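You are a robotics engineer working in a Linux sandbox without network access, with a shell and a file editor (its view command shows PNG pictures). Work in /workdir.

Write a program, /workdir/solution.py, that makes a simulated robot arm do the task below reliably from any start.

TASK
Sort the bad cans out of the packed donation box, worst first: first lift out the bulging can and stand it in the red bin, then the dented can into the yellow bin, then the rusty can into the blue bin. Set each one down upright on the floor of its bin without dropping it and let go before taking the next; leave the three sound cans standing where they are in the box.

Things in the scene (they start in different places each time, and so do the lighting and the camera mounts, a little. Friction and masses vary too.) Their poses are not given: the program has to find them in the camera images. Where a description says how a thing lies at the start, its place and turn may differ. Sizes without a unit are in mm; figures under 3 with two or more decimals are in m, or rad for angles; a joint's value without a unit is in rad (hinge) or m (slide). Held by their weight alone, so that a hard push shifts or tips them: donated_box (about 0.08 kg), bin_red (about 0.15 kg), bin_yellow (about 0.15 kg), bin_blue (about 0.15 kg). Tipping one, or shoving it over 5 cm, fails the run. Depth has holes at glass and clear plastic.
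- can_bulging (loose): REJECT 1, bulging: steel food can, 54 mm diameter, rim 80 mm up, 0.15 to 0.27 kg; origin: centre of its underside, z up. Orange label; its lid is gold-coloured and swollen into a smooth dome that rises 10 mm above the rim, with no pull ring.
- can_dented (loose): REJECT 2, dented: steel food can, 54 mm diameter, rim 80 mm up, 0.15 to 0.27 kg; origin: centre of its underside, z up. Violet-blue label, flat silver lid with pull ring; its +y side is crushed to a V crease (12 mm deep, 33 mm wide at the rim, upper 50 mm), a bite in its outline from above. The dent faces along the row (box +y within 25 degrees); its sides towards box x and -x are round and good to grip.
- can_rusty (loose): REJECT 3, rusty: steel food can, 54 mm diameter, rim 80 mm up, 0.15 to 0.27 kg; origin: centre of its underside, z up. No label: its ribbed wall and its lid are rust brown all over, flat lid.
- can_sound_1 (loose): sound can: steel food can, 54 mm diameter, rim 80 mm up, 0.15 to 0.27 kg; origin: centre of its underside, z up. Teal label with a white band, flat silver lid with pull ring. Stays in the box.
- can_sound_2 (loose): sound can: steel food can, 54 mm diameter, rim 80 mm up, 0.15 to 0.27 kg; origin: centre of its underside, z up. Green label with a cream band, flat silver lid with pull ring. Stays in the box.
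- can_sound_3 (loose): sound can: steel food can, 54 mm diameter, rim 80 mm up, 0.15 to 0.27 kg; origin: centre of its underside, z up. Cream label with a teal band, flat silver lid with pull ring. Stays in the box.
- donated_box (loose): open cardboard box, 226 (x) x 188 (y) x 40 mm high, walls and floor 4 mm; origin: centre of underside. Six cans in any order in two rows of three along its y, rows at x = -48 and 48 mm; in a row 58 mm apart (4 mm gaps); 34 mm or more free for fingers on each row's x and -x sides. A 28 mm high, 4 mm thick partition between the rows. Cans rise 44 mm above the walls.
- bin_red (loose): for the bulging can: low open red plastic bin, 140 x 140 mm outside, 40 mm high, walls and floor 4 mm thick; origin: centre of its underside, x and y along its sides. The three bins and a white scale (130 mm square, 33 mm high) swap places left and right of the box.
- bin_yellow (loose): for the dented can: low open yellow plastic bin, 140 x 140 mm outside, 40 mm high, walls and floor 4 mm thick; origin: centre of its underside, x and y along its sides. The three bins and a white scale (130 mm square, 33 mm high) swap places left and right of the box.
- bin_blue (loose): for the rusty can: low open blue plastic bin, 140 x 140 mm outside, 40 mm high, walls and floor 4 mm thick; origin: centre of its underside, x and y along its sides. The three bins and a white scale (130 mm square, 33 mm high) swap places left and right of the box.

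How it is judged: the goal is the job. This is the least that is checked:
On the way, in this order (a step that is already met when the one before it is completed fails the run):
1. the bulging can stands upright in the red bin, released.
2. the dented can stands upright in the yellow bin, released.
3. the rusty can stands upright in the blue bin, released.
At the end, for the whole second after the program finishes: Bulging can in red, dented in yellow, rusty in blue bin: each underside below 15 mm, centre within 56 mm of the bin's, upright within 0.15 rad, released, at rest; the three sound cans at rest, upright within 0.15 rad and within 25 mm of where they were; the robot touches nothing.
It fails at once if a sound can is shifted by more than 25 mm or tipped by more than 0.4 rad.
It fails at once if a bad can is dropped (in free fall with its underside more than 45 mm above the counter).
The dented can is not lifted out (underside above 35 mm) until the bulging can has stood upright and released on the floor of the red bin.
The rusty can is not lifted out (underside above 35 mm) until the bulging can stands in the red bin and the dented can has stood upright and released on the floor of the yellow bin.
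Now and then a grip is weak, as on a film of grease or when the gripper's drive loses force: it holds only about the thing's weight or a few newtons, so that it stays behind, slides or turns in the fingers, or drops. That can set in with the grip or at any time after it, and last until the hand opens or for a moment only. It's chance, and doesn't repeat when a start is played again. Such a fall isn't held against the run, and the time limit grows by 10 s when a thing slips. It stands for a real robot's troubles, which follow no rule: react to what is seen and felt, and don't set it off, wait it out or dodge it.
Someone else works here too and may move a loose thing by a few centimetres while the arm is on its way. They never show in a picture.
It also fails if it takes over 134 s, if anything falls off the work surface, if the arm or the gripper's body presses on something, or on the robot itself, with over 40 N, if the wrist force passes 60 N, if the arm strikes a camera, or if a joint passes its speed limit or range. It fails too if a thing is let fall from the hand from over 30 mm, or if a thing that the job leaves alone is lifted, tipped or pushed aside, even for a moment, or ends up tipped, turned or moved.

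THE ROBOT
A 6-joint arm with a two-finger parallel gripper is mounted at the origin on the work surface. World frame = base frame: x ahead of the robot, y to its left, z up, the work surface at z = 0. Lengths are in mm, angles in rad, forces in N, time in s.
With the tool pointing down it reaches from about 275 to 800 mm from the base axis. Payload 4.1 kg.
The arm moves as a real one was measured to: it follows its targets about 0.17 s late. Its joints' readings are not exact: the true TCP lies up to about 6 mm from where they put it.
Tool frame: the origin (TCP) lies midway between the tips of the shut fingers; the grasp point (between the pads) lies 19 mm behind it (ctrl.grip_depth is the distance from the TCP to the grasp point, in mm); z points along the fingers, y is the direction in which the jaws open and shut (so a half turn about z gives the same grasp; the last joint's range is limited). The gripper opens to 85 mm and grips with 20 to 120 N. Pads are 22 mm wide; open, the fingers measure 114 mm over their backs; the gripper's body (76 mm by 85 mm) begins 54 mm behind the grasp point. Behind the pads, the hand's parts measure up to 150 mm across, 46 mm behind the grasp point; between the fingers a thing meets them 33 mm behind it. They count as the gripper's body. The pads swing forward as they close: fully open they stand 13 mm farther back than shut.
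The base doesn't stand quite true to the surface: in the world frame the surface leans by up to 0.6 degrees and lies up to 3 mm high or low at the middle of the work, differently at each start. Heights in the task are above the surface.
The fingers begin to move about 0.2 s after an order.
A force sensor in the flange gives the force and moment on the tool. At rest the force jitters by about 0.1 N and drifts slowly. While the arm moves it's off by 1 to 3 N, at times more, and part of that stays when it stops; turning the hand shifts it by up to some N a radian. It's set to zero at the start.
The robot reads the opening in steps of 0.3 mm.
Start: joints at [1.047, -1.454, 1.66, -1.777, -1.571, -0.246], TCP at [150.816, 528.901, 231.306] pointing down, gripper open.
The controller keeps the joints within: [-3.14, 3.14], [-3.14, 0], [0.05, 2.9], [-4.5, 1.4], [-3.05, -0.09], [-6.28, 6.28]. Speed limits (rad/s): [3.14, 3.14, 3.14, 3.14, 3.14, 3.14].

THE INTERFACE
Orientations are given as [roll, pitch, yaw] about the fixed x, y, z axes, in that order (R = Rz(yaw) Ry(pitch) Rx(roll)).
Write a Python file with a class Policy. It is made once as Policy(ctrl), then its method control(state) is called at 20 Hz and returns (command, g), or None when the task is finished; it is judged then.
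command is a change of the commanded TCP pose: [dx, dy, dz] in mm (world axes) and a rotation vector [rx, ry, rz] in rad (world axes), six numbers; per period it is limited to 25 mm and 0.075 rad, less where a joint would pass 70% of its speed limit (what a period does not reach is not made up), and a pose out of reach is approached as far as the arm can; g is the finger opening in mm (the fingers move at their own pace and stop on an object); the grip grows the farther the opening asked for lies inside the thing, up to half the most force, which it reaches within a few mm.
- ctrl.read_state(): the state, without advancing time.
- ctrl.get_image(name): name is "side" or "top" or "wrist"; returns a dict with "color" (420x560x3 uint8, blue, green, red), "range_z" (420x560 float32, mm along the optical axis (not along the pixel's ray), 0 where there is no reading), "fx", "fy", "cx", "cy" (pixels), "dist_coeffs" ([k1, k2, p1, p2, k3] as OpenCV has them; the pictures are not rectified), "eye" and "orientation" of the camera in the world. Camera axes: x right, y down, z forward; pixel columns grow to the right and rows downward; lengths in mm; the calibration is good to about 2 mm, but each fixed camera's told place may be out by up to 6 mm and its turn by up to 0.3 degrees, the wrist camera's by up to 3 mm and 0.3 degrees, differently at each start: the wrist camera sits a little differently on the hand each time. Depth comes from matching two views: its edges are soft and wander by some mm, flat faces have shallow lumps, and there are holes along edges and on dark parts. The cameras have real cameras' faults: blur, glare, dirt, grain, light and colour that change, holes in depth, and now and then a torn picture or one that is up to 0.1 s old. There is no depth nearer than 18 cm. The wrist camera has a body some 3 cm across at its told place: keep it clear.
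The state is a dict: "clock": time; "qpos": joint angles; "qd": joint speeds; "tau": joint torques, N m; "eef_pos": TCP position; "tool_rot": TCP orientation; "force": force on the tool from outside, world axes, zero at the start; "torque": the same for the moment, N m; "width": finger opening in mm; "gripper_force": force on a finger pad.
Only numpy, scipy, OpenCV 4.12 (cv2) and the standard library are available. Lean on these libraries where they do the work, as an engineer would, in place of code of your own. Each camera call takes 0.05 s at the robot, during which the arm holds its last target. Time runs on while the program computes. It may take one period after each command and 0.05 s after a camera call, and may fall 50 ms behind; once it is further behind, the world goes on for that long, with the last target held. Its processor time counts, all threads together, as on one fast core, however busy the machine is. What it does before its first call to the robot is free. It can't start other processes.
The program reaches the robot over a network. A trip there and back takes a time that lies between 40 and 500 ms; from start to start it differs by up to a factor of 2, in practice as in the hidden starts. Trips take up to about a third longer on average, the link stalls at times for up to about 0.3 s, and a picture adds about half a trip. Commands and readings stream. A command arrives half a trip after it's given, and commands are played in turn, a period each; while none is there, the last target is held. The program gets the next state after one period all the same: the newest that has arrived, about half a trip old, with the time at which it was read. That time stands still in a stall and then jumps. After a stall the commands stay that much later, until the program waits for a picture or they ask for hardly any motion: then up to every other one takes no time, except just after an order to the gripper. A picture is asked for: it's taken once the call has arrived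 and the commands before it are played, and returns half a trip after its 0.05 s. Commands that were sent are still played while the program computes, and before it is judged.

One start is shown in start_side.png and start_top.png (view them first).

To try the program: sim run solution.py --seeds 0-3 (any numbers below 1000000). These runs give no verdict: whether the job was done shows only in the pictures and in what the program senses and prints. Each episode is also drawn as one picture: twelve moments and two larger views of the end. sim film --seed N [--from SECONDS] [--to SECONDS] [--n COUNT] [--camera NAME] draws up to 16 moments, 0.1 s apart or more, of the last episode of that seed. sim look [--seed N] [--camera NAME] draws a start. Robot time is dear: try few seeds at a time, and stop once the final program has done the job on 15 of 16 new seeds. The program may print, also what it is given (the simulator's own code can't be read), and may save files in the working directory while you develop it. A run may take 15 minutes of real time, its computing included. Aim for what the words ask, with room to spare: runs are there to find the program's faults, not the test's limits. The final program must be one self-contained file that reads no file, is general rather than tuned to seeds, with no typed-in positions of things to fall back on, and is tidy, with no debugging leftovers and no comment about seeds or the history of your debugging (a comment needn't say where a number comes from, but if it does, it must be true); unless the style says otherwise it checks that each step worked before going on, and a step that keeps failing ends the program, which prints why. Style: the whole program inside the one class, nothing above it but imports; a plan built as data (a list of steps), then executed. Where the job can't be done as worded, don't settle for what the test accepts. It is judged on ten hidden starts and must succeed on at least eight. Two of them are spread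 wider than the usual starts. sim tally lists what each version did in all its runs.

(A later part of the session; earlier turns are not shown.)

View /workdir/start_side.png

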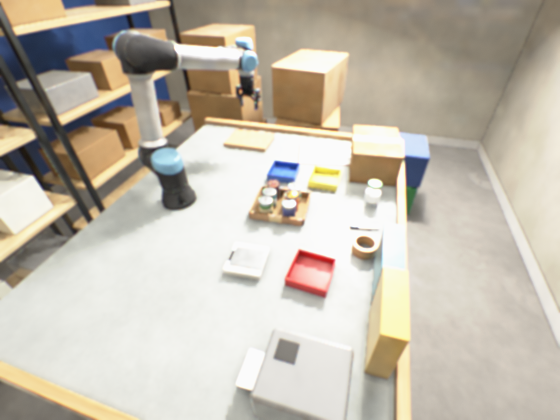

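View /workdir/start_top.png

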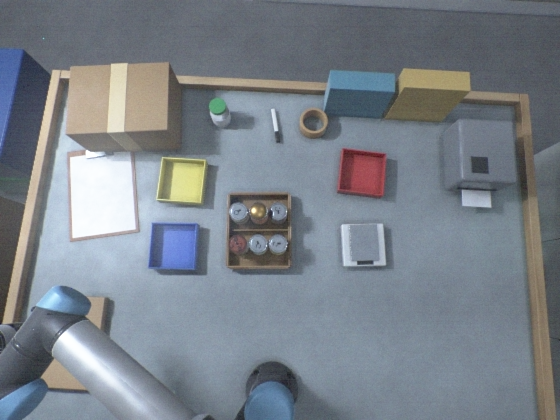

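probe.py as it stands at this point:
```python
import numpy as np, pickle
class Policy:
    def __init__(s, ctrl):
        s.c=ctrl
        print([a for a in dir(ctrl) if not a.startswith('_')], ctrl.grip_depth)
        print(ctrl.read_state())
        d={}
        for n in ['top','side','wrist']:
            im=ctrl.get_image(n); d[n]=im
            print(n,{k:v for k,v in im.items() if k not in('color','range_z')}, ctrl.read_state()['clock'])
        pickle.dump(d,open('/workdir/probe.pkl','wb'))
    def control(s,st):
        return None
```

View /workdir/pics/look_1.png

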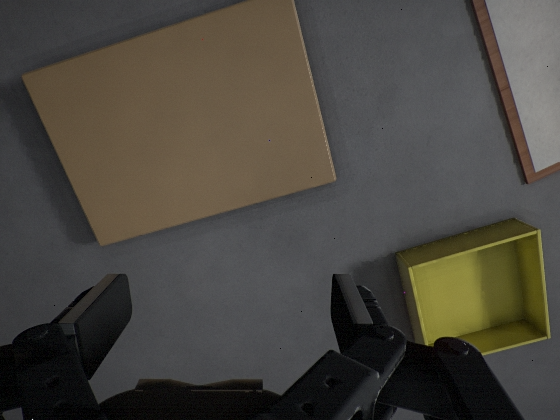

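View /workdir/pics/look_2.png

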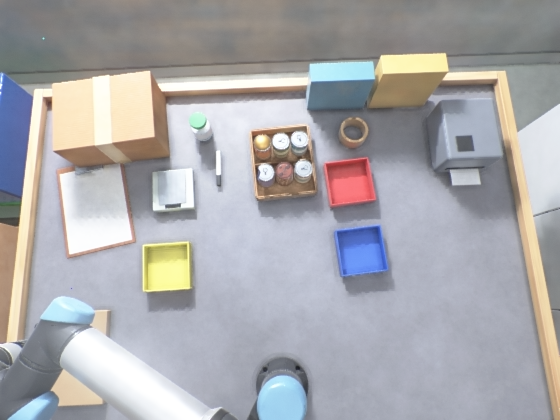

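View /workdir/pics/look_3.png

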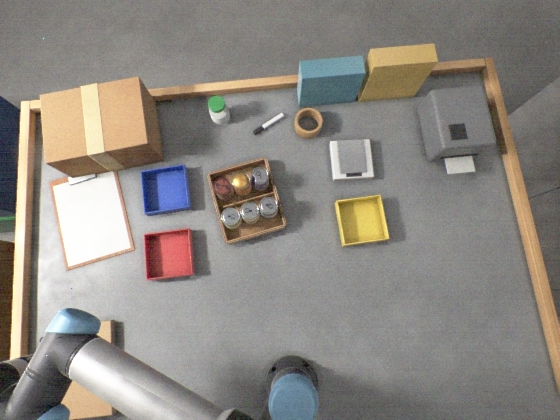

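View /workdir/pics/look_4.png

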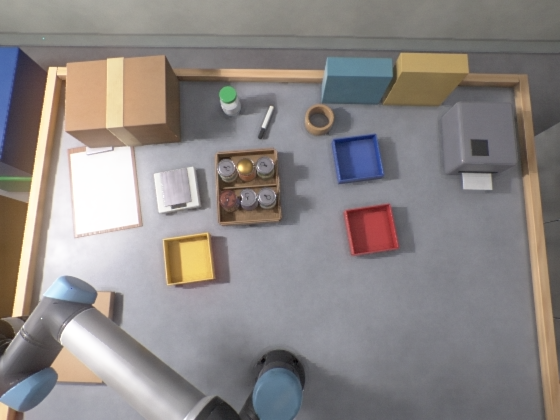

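```bash
cd /workdir; mkdir -p dev; cat > dev/lib.py <<'E'
import numpy as np, cv2, pickle
from scipy.spatial.transform import Rotation as Rot
def cloud(im):
    K=np.array([[im['fx'],0,im['cx']],[0,im['fy'],im['cy']],[0,0,1]])
    h,w=im['range_z'].shape
    uv=np.stack(np.meshgrid(np.arange(w),np.arange(h)),-1).astype(np.float32).reshape(-1,1,2)
    n=cv2.undistortPoints(uv,K,im['dist_coeffs']).reshape(h,w,2)
    r=np.dstack([n,np.ones((h,w))])@Rot.from_euler('xyz',im['orientation']).as_matrix().T
    P=im['eye']+r*im['range_z'][...,None]
    P[im['range_z']<=0]=np.nan
    return P
def hm(P,lo=-10,hi=110):
    z=np.nan_to_num(P[...,2],nan=-999)
    v=cv2.applyColorMap(np.clip((z-lo)/(hi-lo)*255,0,255).astype(np.uint8),cv2.COLORMAP_TURBO)
    v[z==-999]=0
    return v
E
cd dev; python3 -c "
from lib import *
d=pickle.load(open('../probe.pkl','rb'))
rows=[np.hstack([d[n]['color'],hm(cloud(d[n]))]) for n in d]
cv2.imwrite('v.png',np.vstack(rows))"
```

View /workdir/dev/v.png

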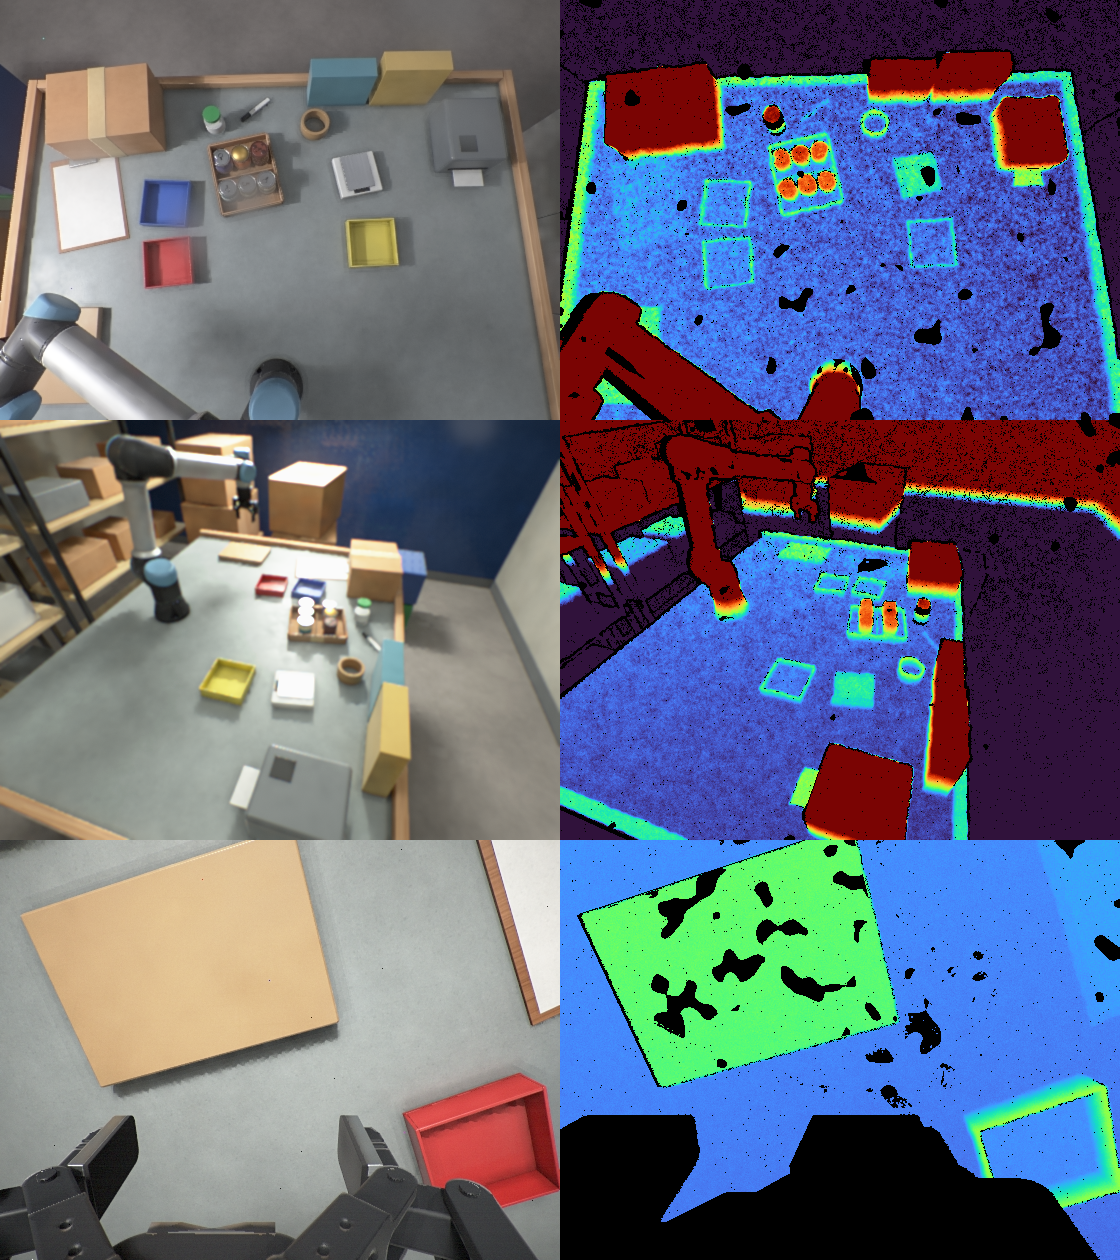

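```bash
cd /workdir; cat > probe.py <<'E'
import numpy as np, pickle, cv2, time
from scipy.spatial.transform import Rotation as Rot
def cloud(im):
    K=np.array([[im['fx'],0,im['cx']],[0,im['fy'],im['cy']],[0,0,1]])
    h,w=im['range_z'].shape
    uv=np.stack(np.meshgrid(np.arange(w),np.arange(h)),-1).astype(np.float32).reshape(-1,1,2)
    n=cv2.undistortPoints(uv,K,im['dist_coeffs']).reshape(h,w,2)
    r=np.dstack([n,np.ones((h,w))])@Rot.from_euler('xyz',im['orientation']).as_matrix().T
    P=im['eye']+r*im['range_z'][...,None]
    P[im['range_z']<=0]=np.nan
    return P
class Policy:
    def __init__(s, ctrl):
        s.c=ctrl; s.st=ctrl.read_state(); s.p=s.st['eef_pos'].copy(); s.R=Rot.from_euler('xyz',s.st['tool_rot']); s.g=85
        s.gen=s.run(); s.log=[]; s.ims=[]
    def control(s,st):
        s.st=st; s.log.append((st,s.p.copy(),s.g))
        d=next(s.gen,None)
        return None if d is None else (d,s.g)
    def move(s,p,yaw,v=300):
        R=Rot.from_euler('xyz',[np.pi,0,yaw]); dp=np.array(p)-s.p; dr=(R*s.R.inv()).as_rotvec()
        n=int(max(np.linalg.norm(dp)/v*1.5,np.linalg.norm(dr)*1.5,0.4)*20)
        t=np.linspace(0,1,n+1); w=np.diff(3*t**2-2*t**3)
        for k in w:
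            s.p=s.p+k*dp
            yield np.r_[k*dp,k*dr]
        s.R=R
        for _ in range(14): yield np.zeros(6)
    def snap(s,n):
        im=s.c.get_image(n); s.ims.append((n,im,s.c.read_state())); return im
    def run(s):
        im=s.snap('top'); s.snap('side'); P=cloud(im)
        m=((P[...,2]>65)&(P[...,2]<105)&(P[...,0]>300)&(P[...,0]<800)&(abs(P[...,1])<250)).astype(np.uint8)
        m=cv2.morphologyEx(m,cv2.MORPH_OPEN,np.ones((7,7)))
        b=cv2.boxFilter(m.astype(np.float32),-1,(61,61)); v,u=np.unravel_index(b.argmax(),b.shape)
        q=P[v-33:v+33,u-33:u+33][m[v-33:v+33,u-33:u+33]>0]; c=np.nanmean(q,0); print(c)
        for off,z in [((-120,0),240),((0,-40),240),((0,-40),190),((48,0),150),((120,-40),240)]:
            yield from s.move([c[0]+off[0],c[1]+off[1],z],np.pi/2)
            s.snap('wrist'); print(s.p,s.st['eef_pos'],s.st['force'])
        s.snap('top')
        s.g=54
        for _ in range(20): yield np.zeros(6)
        s.snap('wrist')
        s.g=0
        for _ in range(25): yield np.zeros(6)
        s.snap('wrist')
        pickle.dump((s.ims,s.log),open('/workdir/dev/p_%d.pkl'%int(c[0]*10),'wb'))
E
sim run probe.py --seeds 1-3; ls dev
```

```text
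seed 1: ran (15.21 s)
  peaks (forces smoothed over 0.04 s; joint_speed as a share of its limit): {'wrist_N': 1.43, 'joint_speed': 0.34}
  printed:
    [654.61499572 -25.36042905  80.50283101]
    [534.61499572 -25.36042905 240.        ] [534.60845895 -25.35094648 239.99605454] [ 0.74248284  2.07365509 -0.79040811]
    [654.61499572 -65.36042905 240.        ] [654.55052965 -65.34465664 239.97498605] [0.27794762 1.79118435 0.27551376]
    [654.61499572 -65.36042905 190.        ] [654.61591738 -65.35711463 190.03330036] [0.47075644 1.0678843  0.70947476]
    [702.61499572 -25.36042905 150.        ] [702.57469007 -25.38285862 150.00539472] [0.67035343 1.3356149  0.19174676]
    [774.61499572 -65.36042905 240.        ] [774.60200945 -65.34795807 239.9465717 ] [1.46942098 1.4874662  0.00279547]
seed 2: ran (14.53 s)
  peaks (forces smoothed over 0.04 s; joint_speed as a share of its limit): {'wrist_N': 1.43, 'joint_speed': 0.29}
  printed:
    [536.45055037  89.29587607  84.45543223]
    [416.45055037  89.29587607 240.        ] [416.44380386  89.30568459 239.99346241] [ 0.33211909 -0.04141627  0.47527094]
    [536.45055037  49.29587607 240.        ] [536.39896078  49.31052279 239.98625933] [-0.43323779  0.26359758  0.04444555]
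    [536.45055037  49.29587607 190.        ] [536.45257287  49.29554352 190.0378618 ] [-0.11068848  0.02474077 -0.1838277 ]
    [584.45055037  89.29587607 150.        ] [584.4079106   89.26477392 150.01859238] [ 0.10247224 -0.44839448  0.39199929]
    [656.45055037  49.29587607 240.        ] [656.42593892  49.31025809 239.94337801] [-0.50003002 -0.08332923  0.27402022]
seed 3: ran (14.3 s)
  peaks (forces smoothed over 0.04 s; joint_speed as a share of its limit): {'wrist_N': 1.43, 'joint_speed': 0.28}
  printed:
    [557.43649293 103.8559758   85.95174524]
    [437.43649293 103.8559758  240.        ] [437.4291588  103.86601955 239.99188236] [-1.28940209 -0.04077689 -0.99474719]
    [557.43649293  63.8559758  240.        ] [557.38830382  63.87163507 239.98958943] [-0.4083905   0.20441784 -1.47407397]
    [557.43649293  63.8559758  190.        ] [557.44057074  63.85177427 190.02168881] [-0.28737457  0.2446144   0.22806308]
    [605.43649293 103.8559758  150.        ] [605.38210669 103.81949839 150.01954392] [-0.69464562 -0.2492874  -0.70525437]
    [677.43649293  63.8559758  240.        ] [677.40979808  63.8736617  239.94697239] [-0.93737092 -0.05767217 -0.99284046]
seed 1 drawn, picture: /workdir/pics/film_4_1.png
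seed 2 drawn, picture: /workdir/pics/film_4_2.png
seed 3 drawn, picture: /workdir/pics/film_4_3.png
3 run
lib.py
p_5364.pkl
p_5574.pkl
p_6546.pkl
v.png
```

```bash
cd /workdir/dev; python3 -c "
from lib import *
for f in ['5364','5574','6546']:
    ims,log=pickle.load(open('p_%s.pkl'%f,'rb'))
    t=[np.hstack([im['color'],hm(cloud(im))]) for n,im,st in ims[2:]]
    cv2.imwrite('v%s.png'%f,np.vstack([np.hstack(t[i:i+2]) for i in range(0,8,2)]))
"
```

View /workdir/dev/v5364.png

View /workdir/dev/v6546.png

View /workdir/dev/v5574.png

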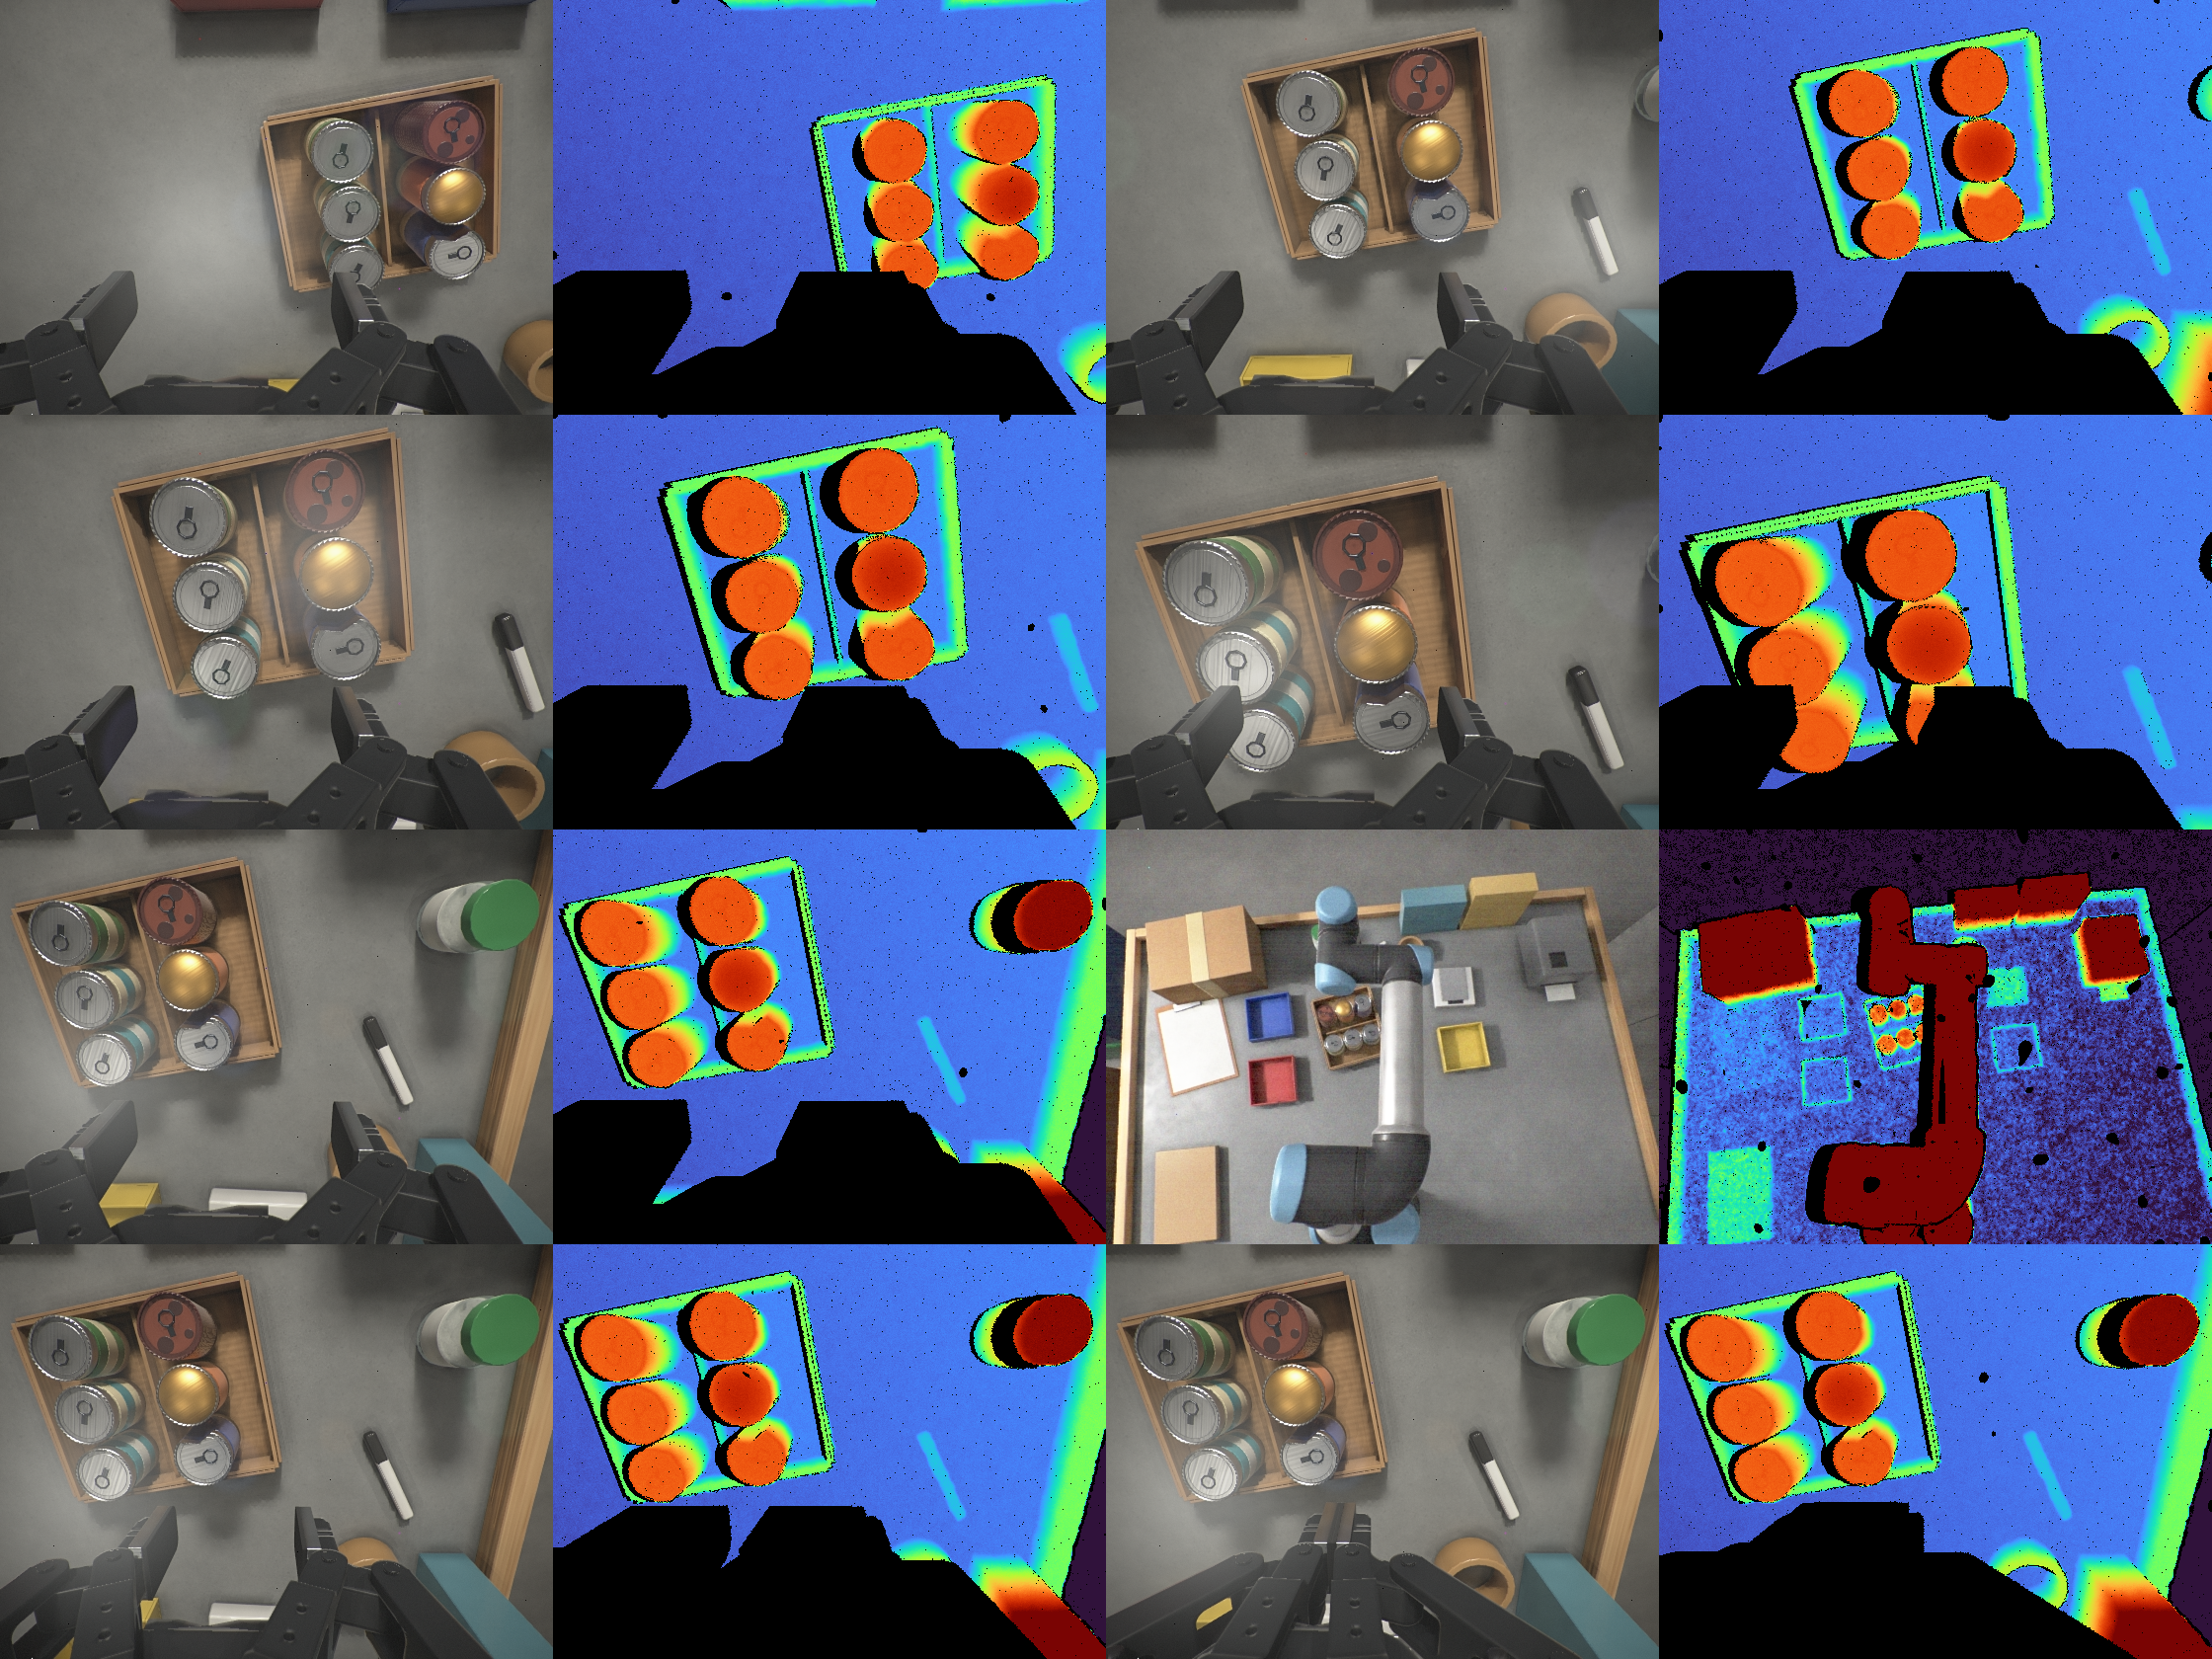

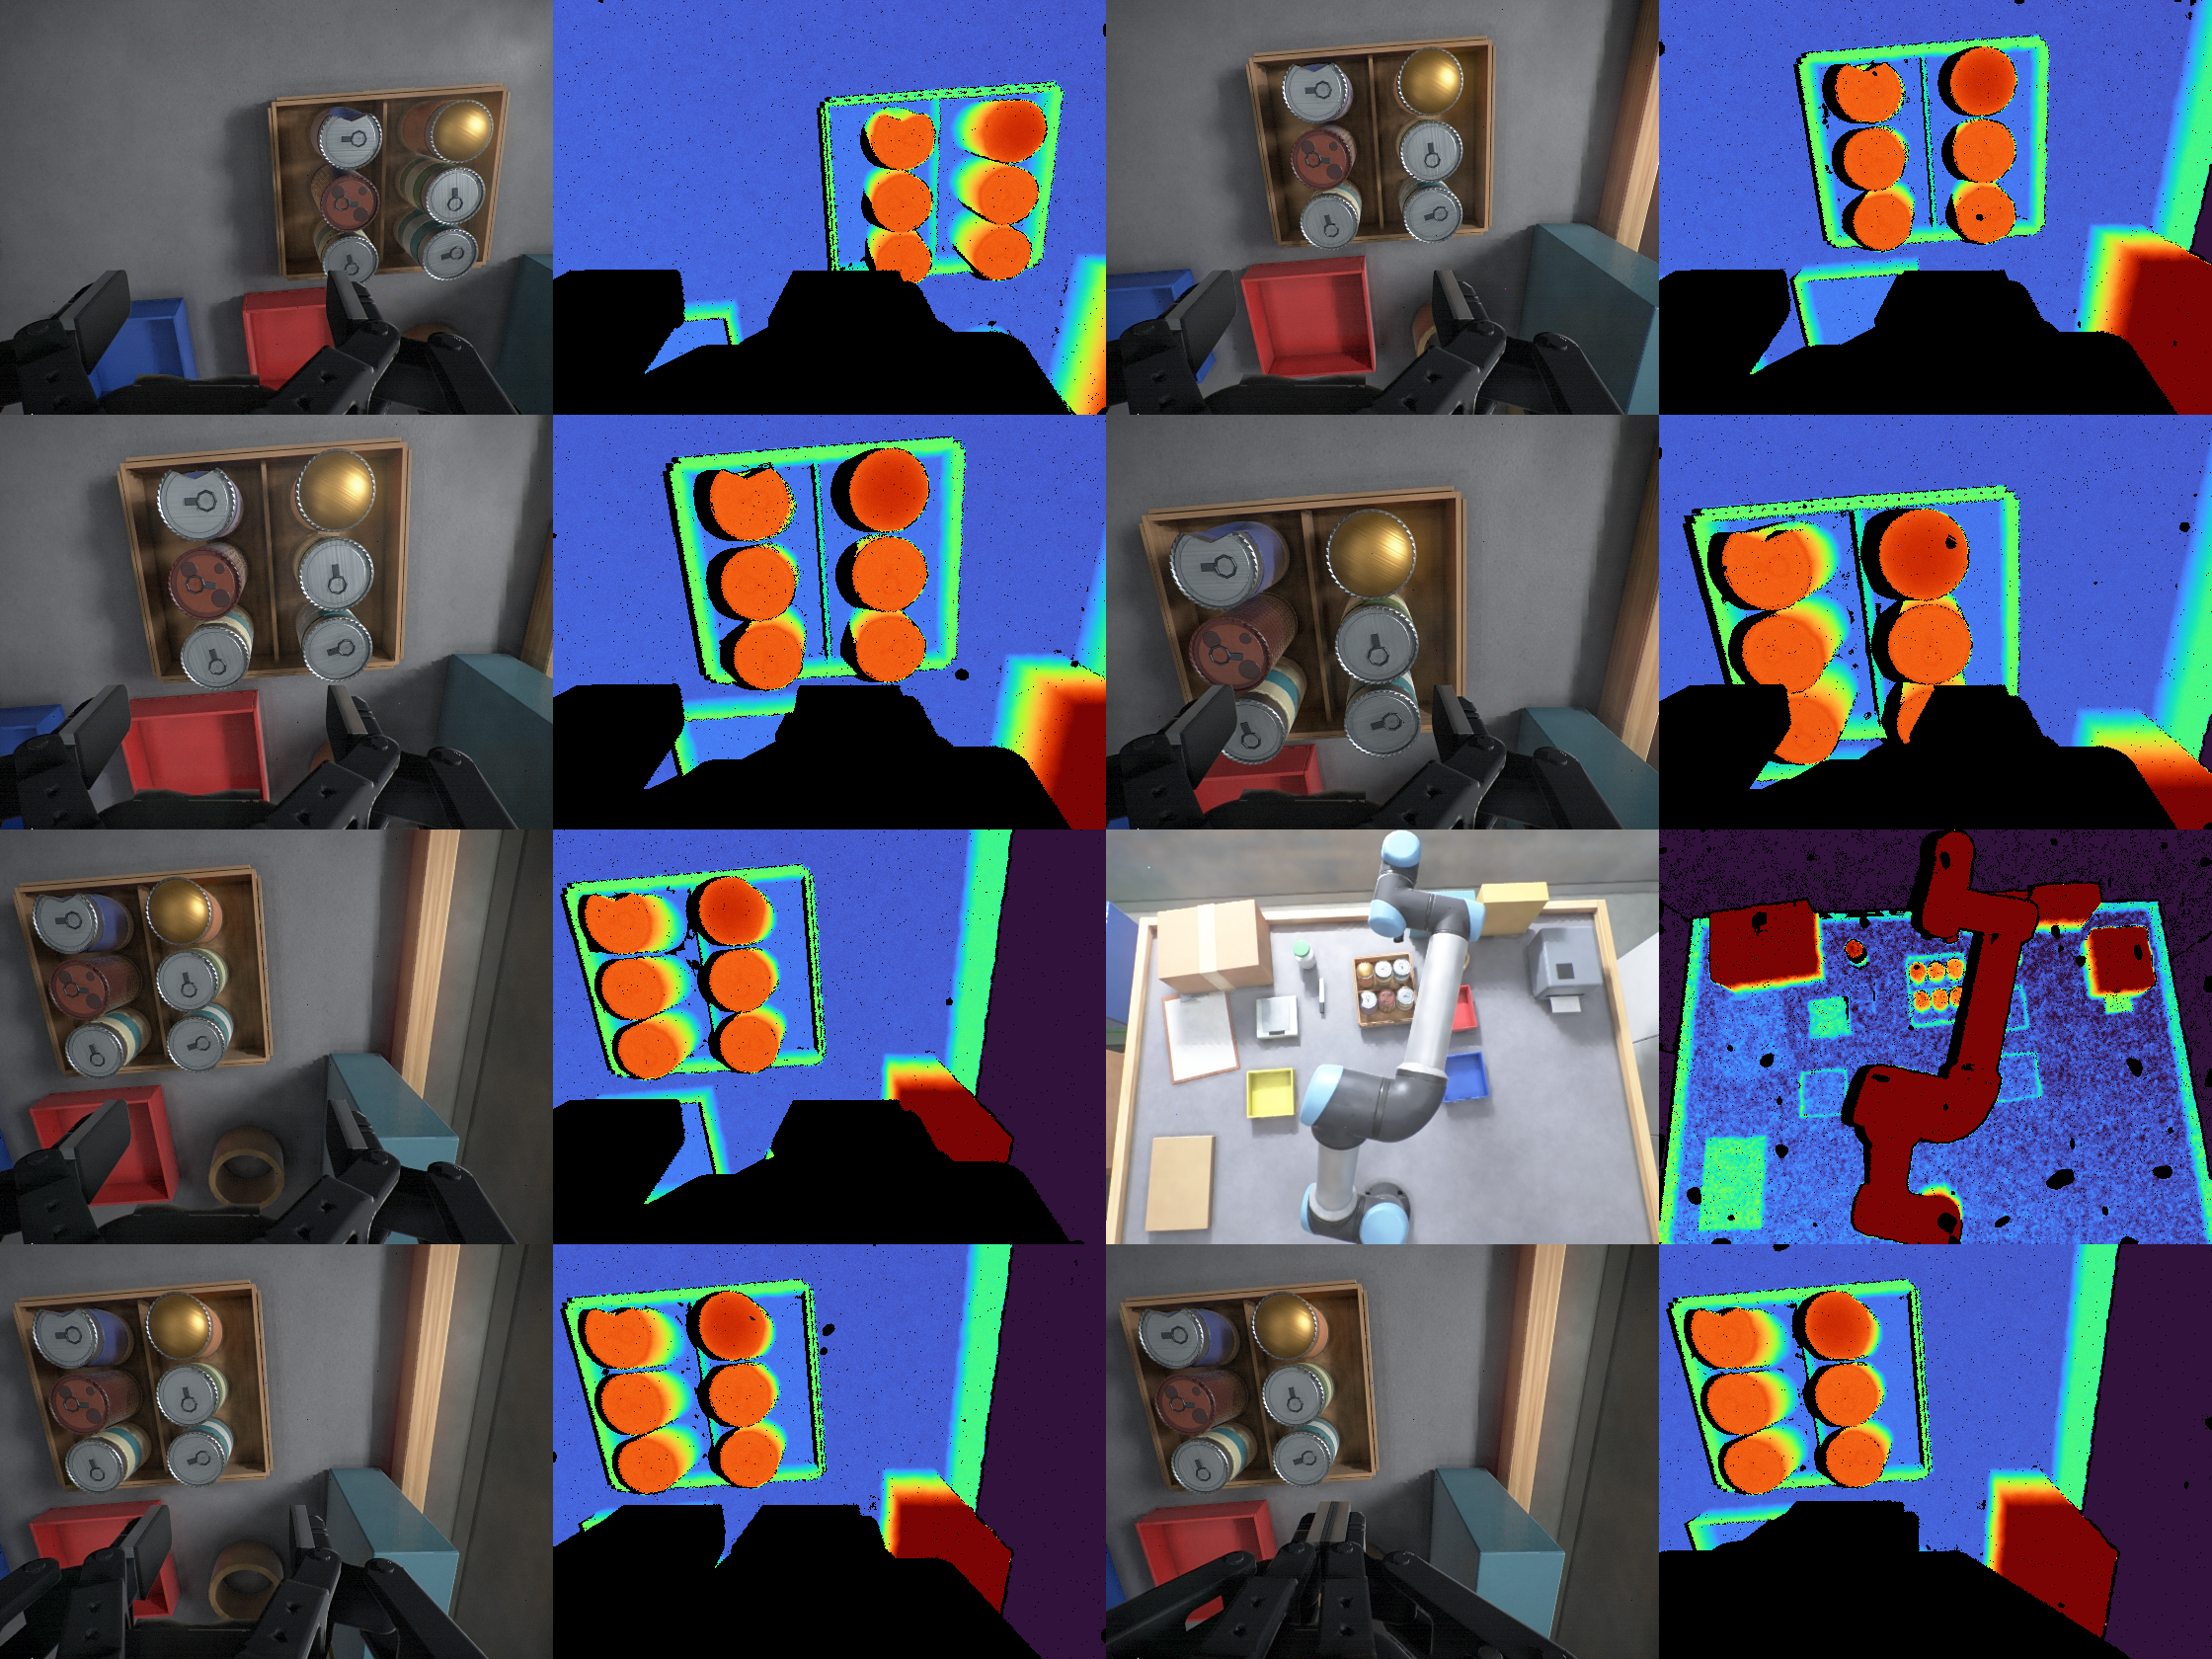

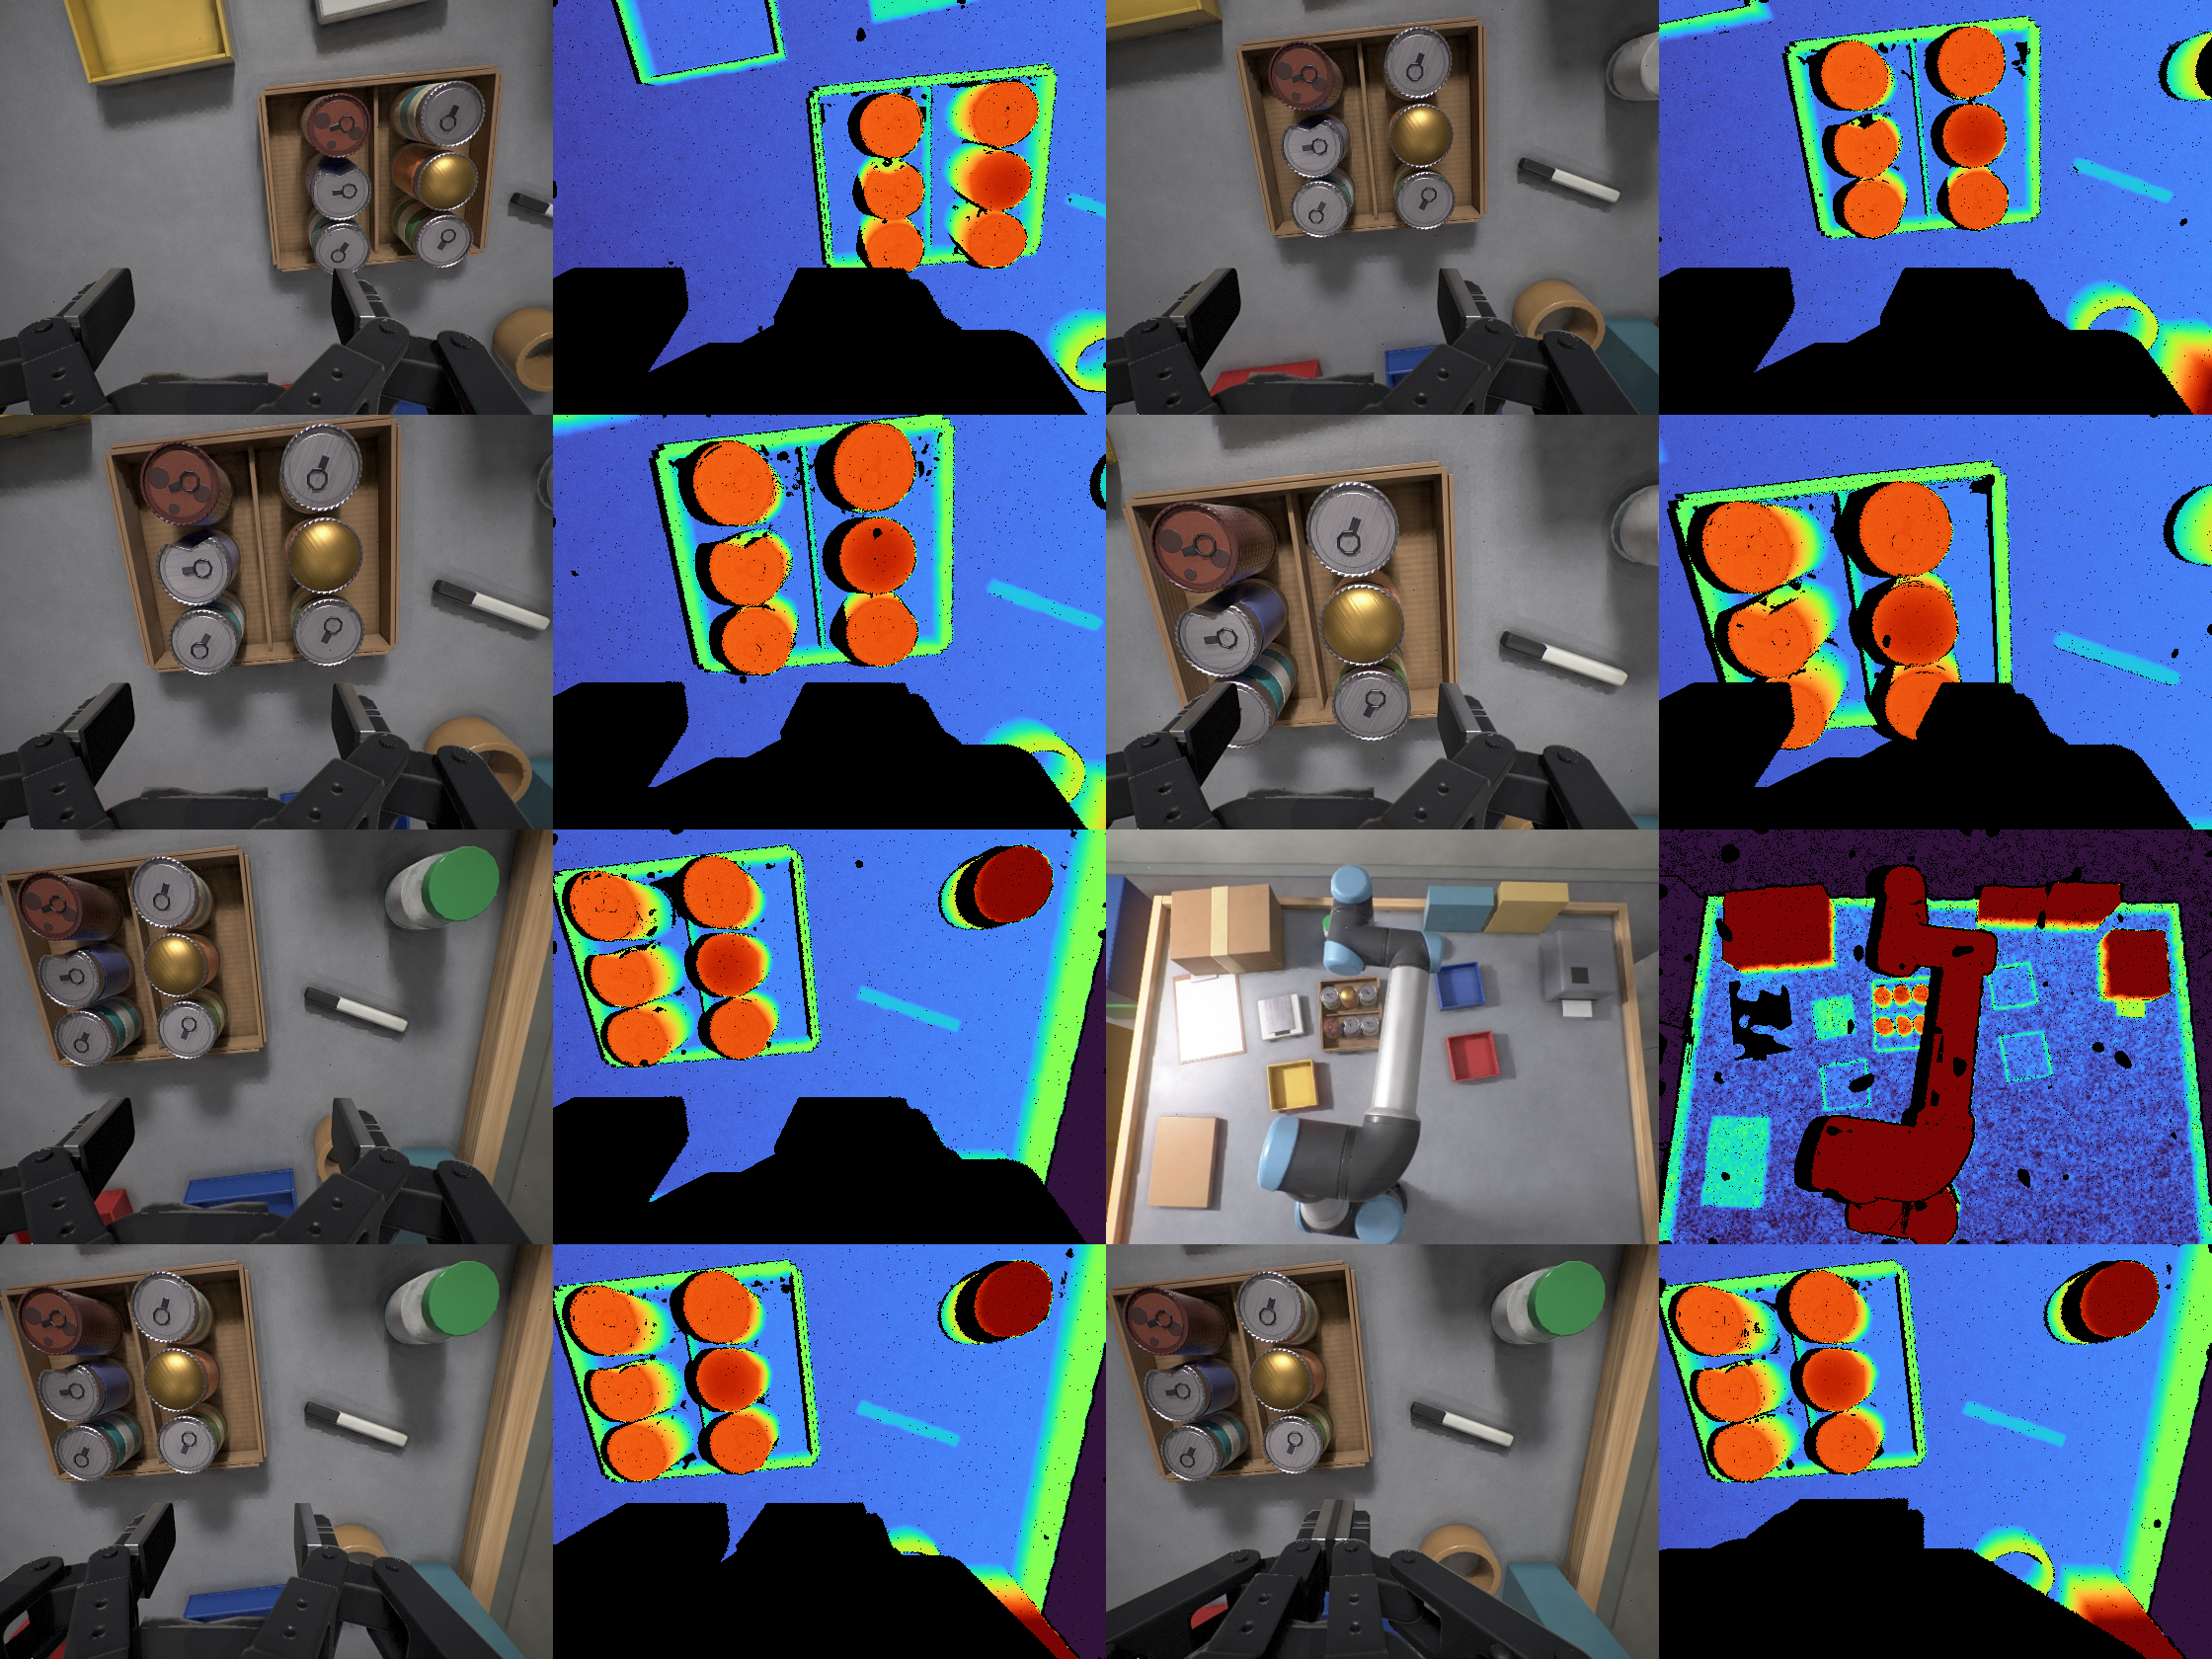

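```bash
cd /workdir/dev; cat > t1.py <<'E'
from lib import *
import glob
for f in sorted(glob.glob('p_*.pkl')):
    ims,log=pickle.load(open(f,'rb'))
    print(f)
    for n,im,st in ims:
        P=cloud(im).reshape(-1,3); c=im['color'].reshape(-1,3); ok=np.isfinite(P[:,0]); P=P[ok]; c=c[ok]
        q=P[(abs(P[:,2])<20)&(P[:,0]>250)&(P[:,0]<800)&(abs(P[:,1])<400)][::7]
        A=np.c_[q[:,:2]-[550,0],np.ones(len(q))]; w=np.array([0,0,np.median(q[:,2])])
        for t in (8,5,3,2,1.5) if n=='wrist' else (12,8,8):
            m=abs(A@w-q[:,2])<t; w=np.linalg.lstsq(A[m],q[m,2],rcond=None)[0]
        h=P[:,2]-np.c_[P[:,:2]-[550,0],np.ones(len(P))]@w
        s=(h>75)&(h<90)&(P[:,0]<750)&(abs(P[:,1])<200)&(P[:,0]>300)
        print(n,np.round(w*[1000,1000,1],1),'rms',round(np.std(A[m]@w-q[m,2]),2),'lid',np.median(h[s]).round(1))
        if n=='top' and im is ims[0][1]:
            hsv=cv2.cvtColor(c[None],cv2.COLOR_BGR2HSV)[0]
            s=(h<50)&(h>-10)&(hsv[:,1]>90)&(P[:,0]<780)&(P[:,0]>250)&(abs(P[:,1])<480)
            H=np.bincount(hsv[s,0]//3,minlength=60); print({i*3:(int(v),int(np.median(hsv[s&(hsv[:,0]//3==i),1]))) for i,v in enumerate(H) if v>30})
            for nm,(a,b) in dict(carton=(800,1000)).items():
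                t=(P[:,0]>600)&(h>100); print('tall minx', [ (y,int(P[t&(abs(P[:,1]-y)<50),0].min()),int(h[t&(abs(P[:,1]-y)<50)].max())) for y in range(-500,600,100) if (t&(abs(P[:,1]-y)<50)).any()])
    T=np.array([l[0]['clock'] for l in log]); print(np.round(np.diff(T)[:60],2))
    E=np.array([l[0]['eef_pos'] for l in log]);C=np.array([l[1] for l in log])
    print('lag',np.argmin([np.abs(E[k:k+60]-C[:60]).sum() for k in range(20)]))
    print([ (l[2],round(l[0]['width'],1),round(l[0]['gripper_force'],1)) for l in log[-45::2]])
E
python3 t1.py
```

```text
p_5364.pkl
top [4.9 7.8 2.1] rms 3.71 lid 81.7
{0: (1566, 134), 3: (128, 145), 9: (168, 110), 12: (837, 112), 15: (824, 106), 18: (66, 102), 21: (1631, 147), 24: (524, 142), 111: (1078, 138), 114: (858, 134), 174: (85, 159), 177: (338, 134)}
tall minx [(-500, 625, 216), (-400, 860, 220), (-300, 860, 217), (-200, 857, 188), (-100, 862, 190), (100, 830, 107), (200, 834, 105), (300, 720, 167), (400, 708, 169), (500, 698, 171)]
side [ 6.1  9.8 -1.7] rms 3.05 lid 81.5
wrist [11.6  5.1  5.1] rms 0.7 lid 82.2
wrist [11.8  4.9  4.5] rms 0.69 lid 82.2
wrist [11.9  4.8  4.3] rms 0.67 lid 82.2
wrist [12.1  5.2  4. ] rms 0.66 lid 82.3
wrist [12.2  4.9  4. ] rms 0.7 lid 82.2
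top [7.8 8.9 2.6] rms 3.81 lid 81.2
wrist [12.   5.1  4. ] rms 0.69 lid 82.3
wrist [12.2  4.8  4. ] rms 0.69 lid 82.2
[0.57 0.05 0.05 0.05 0.03 0.04 0.09 0.05 0.05 0.05 0.03 0.07 0.05 0.05
 0.04 0.03 0.08 0.04 0.06 0.05 0.05 0.05 0.05 0.05 0.05 0.05 0.05 0.03
 0.07 0.02 0.05 0.06 0.05 0.07 0.05 0.03 0.06 0.06 0.05 0.05 0.05 0.04
 0.06 0.03 0.04 0.03 0.08 0.05 0.05 0.06 0.05 0.05 0.04 0.04 0.05 0.04
 0.08 0.05 0.05 0.05]
lag 7
[(54, 84.9, 0.0), (54, 84.9, 0.0), (54, 84.9, 0.0), (54, 84.9, 0.0), (54, 72.7, 0.0), (54, 61.2, 0.0), (54, 54.0, 0.0), (54, 54.0, 0.0), (54, 54.0, 0.0), (54, 54.0, 0.0), (0, 54.0, 0.0), (0, 54.0, 0.0), (0, 54.0, 0.0), (0, 54.0, 0.0), (0, 45.6, 0.0), (0, 28.4, 0.0), (0, 10.6, 0.0), (0, 0.0, 0.0), (0, 0.0, 0.0), (0, 0.0, 0.0), (0, 0.0, 0.0), (0, 0.0, 0.0), (0, 0.0, 0.0)]
p_5574.pkl
top [ 9.9 -0.2  5.4] rms 3.75 lid 81.8
{0: (1269, 156), 9: (79, 102), 12: (1107, 101), 15: (637, 128), 18: (1763, 143), 111: (1224, 138), 114: (540, 130), 177: (882, 156)}
tall minx [(-500, 618, 216), (-400, 850, 216), (-300, 850, 215), (-200, 852, 192), (-100, 851, 190), (200, 810, 108), (300, 707, 169), (400, 700, 169), (500, 689, 169)]
side [11.4 -1.9 -5.7] rms 3.04 lid 81.5
wrist [15.2 -0.   4.4] rms 0.7 lid 82.3
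wrist [15.5 -0.6  4.3] rms 0.7 lid 82.4
wrist [15.4 -0.3  4.2] rms 0.67 lid 82.3
wrist [15.6 -0.   4.2] rms 0.66 lid 82.4
wrist [15.8 -0.3  4.4] rms 0.69 lid 82.4
top [10.5 -0.1  5.8] rms 3.8 lid 81.2
wrist [15.8 -0.3  4.4] rms 0.69 lid 82.4
wrist [15.9 -0.4  4.4] rms 0.69 lid 82.4
[0.47 0.05 0.03 0.06 0.07 0.05 0.05 0.04 0.06 0.04 0.04 0.07 0.05 0.04
 0.04 0.05 0.06 0.05 0.06 0.04 0.04 0.06 0.03 0.04 0.08 0.04 0.06 0.06
 0.04 0.05 0.05 0.04 0.05 0.05 0.04 0.08 0.05 0.04 0.04 0.06 0.06 0.04
 0.05 0.05 0.06 0.05 0.03 0.07 0.03 0.05 0.05 0.05 0.05 0.05 0.06 0.02
 0.08 0.04 0.06 0.06]
lag 7
[(54, 84.9, 0.0), (54, 84.9, 0.0), (54, 84.9, 0.0), (54, 84.9, 0.0), (54, 74.9, 0.0), (54, 59.9, 0.0), (54, 54.0, 0.0), (54, 54.0, 0.0), (54, 54.0, 0.0), (54, 54.0, 0.0), (0, 54.0, 0.0), (0, 54.0, 0.0), (0, 54.0, 0.0), (0, 51.5, 0.0), (0, 42.1, 0.0), (0, 23.1, 0.0), (0, 6.9, 0.0), (0, 0.0, 0.0), (0, 0.0, 0.0), (0, 0.0, 0.0), (0, 0.0, 0.0), (0, 0.0, 0.0), (0, 0.0, 0.0)]
p_6546.pkl
top [-7.7  3.7  0.9] rms 3.75 lid 80.8
{0: (189, 149), 9: (156, 112), 12: (384, 95), 27: (950, 114), 30: (119, 94), 108: (681, 138), 111: (1488, 150), 174: (49, 100), 177: (1681, 130)}
tall minx [(-500, 612, 214), (-400, 849, 217), (-300, 848, 214), (-200, 849, 186), (-100, 850, 188), (200, 760, 111), (300, 709, 158), (400, 697, 169), (500, 686, 170)]
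side [-9.1 -0.9 -0.7] rms 3.2 lid 80.2
wrist [-2.1 -5.1  3.3] rms 0.69 lid 82.6
wrist [ 2.3 -8.   3.5] rms 0.72 lid 81.7
wrist [ 11.6 -12.3   4.1] rms 0.79 lid 80.1
wrist [  6.4 -20.4   4.3] rms 0.78 lid 80.7
wrist [-0.7 -5.4  3.1] rms 0.69 lid 82.5
top [-14.4   5.3   0.7] rms 3.7 lid 81.4
wrist [ 0.3 -5.2  3.1] rms 0.69 lid 82.4
wrist [ 0.4 -5.7  3.1] rms 0.69 lid 82.4
[0.48 0.05 0.07 0.02 0.04 0.08 0.06 0.05 0.03 0.07 0.05 0.04 0.06 0.05
 0.05 0.04 0.04 0.06 0.03 0.07 0.02 0.07 0.05 0.05 0.07 0.05 0.05 0.02
 0.04 0.04 0.09 0.05 0.04 0.05 0.06 0.05 0.05 0.05 0.04 0.06 0.04 0.04
 0.07 0.05 0.05 0.05 0.04 0.06 0.04 0.05 0.05 0.05 0.06 0.05 0.04 0.05
 0.06 0.04 0.05 0.05]
lag 7
[(54, 84.9, 0.0), (54, 84.9, 0.0), (54, 84.9, 0.0), (54, 84.9, 0.0), (54, 72.7, 0.0), (54, 58.7, 0.0), (54, 54.0, 0.0), (54, 54.0, 0.0), (54, 54.0, 0.0), (54, 54.0, 0.0), (0, 54.0, 0.0), (0, 54.0, 0.0), (0, 54.0, 0.0), (0, 54.0, 0.0), (0, 45.6, 0.0), (0, 30.9, 0.0), (0, 14.4, 0.0), (0, 0.9, 0.0), (0, 0.0, 0.0), (0, 0.0, 0.0), (0, 0.0, 0.0), (0, 0.0, 0.0), (0, 0.0, 0.0)]
```

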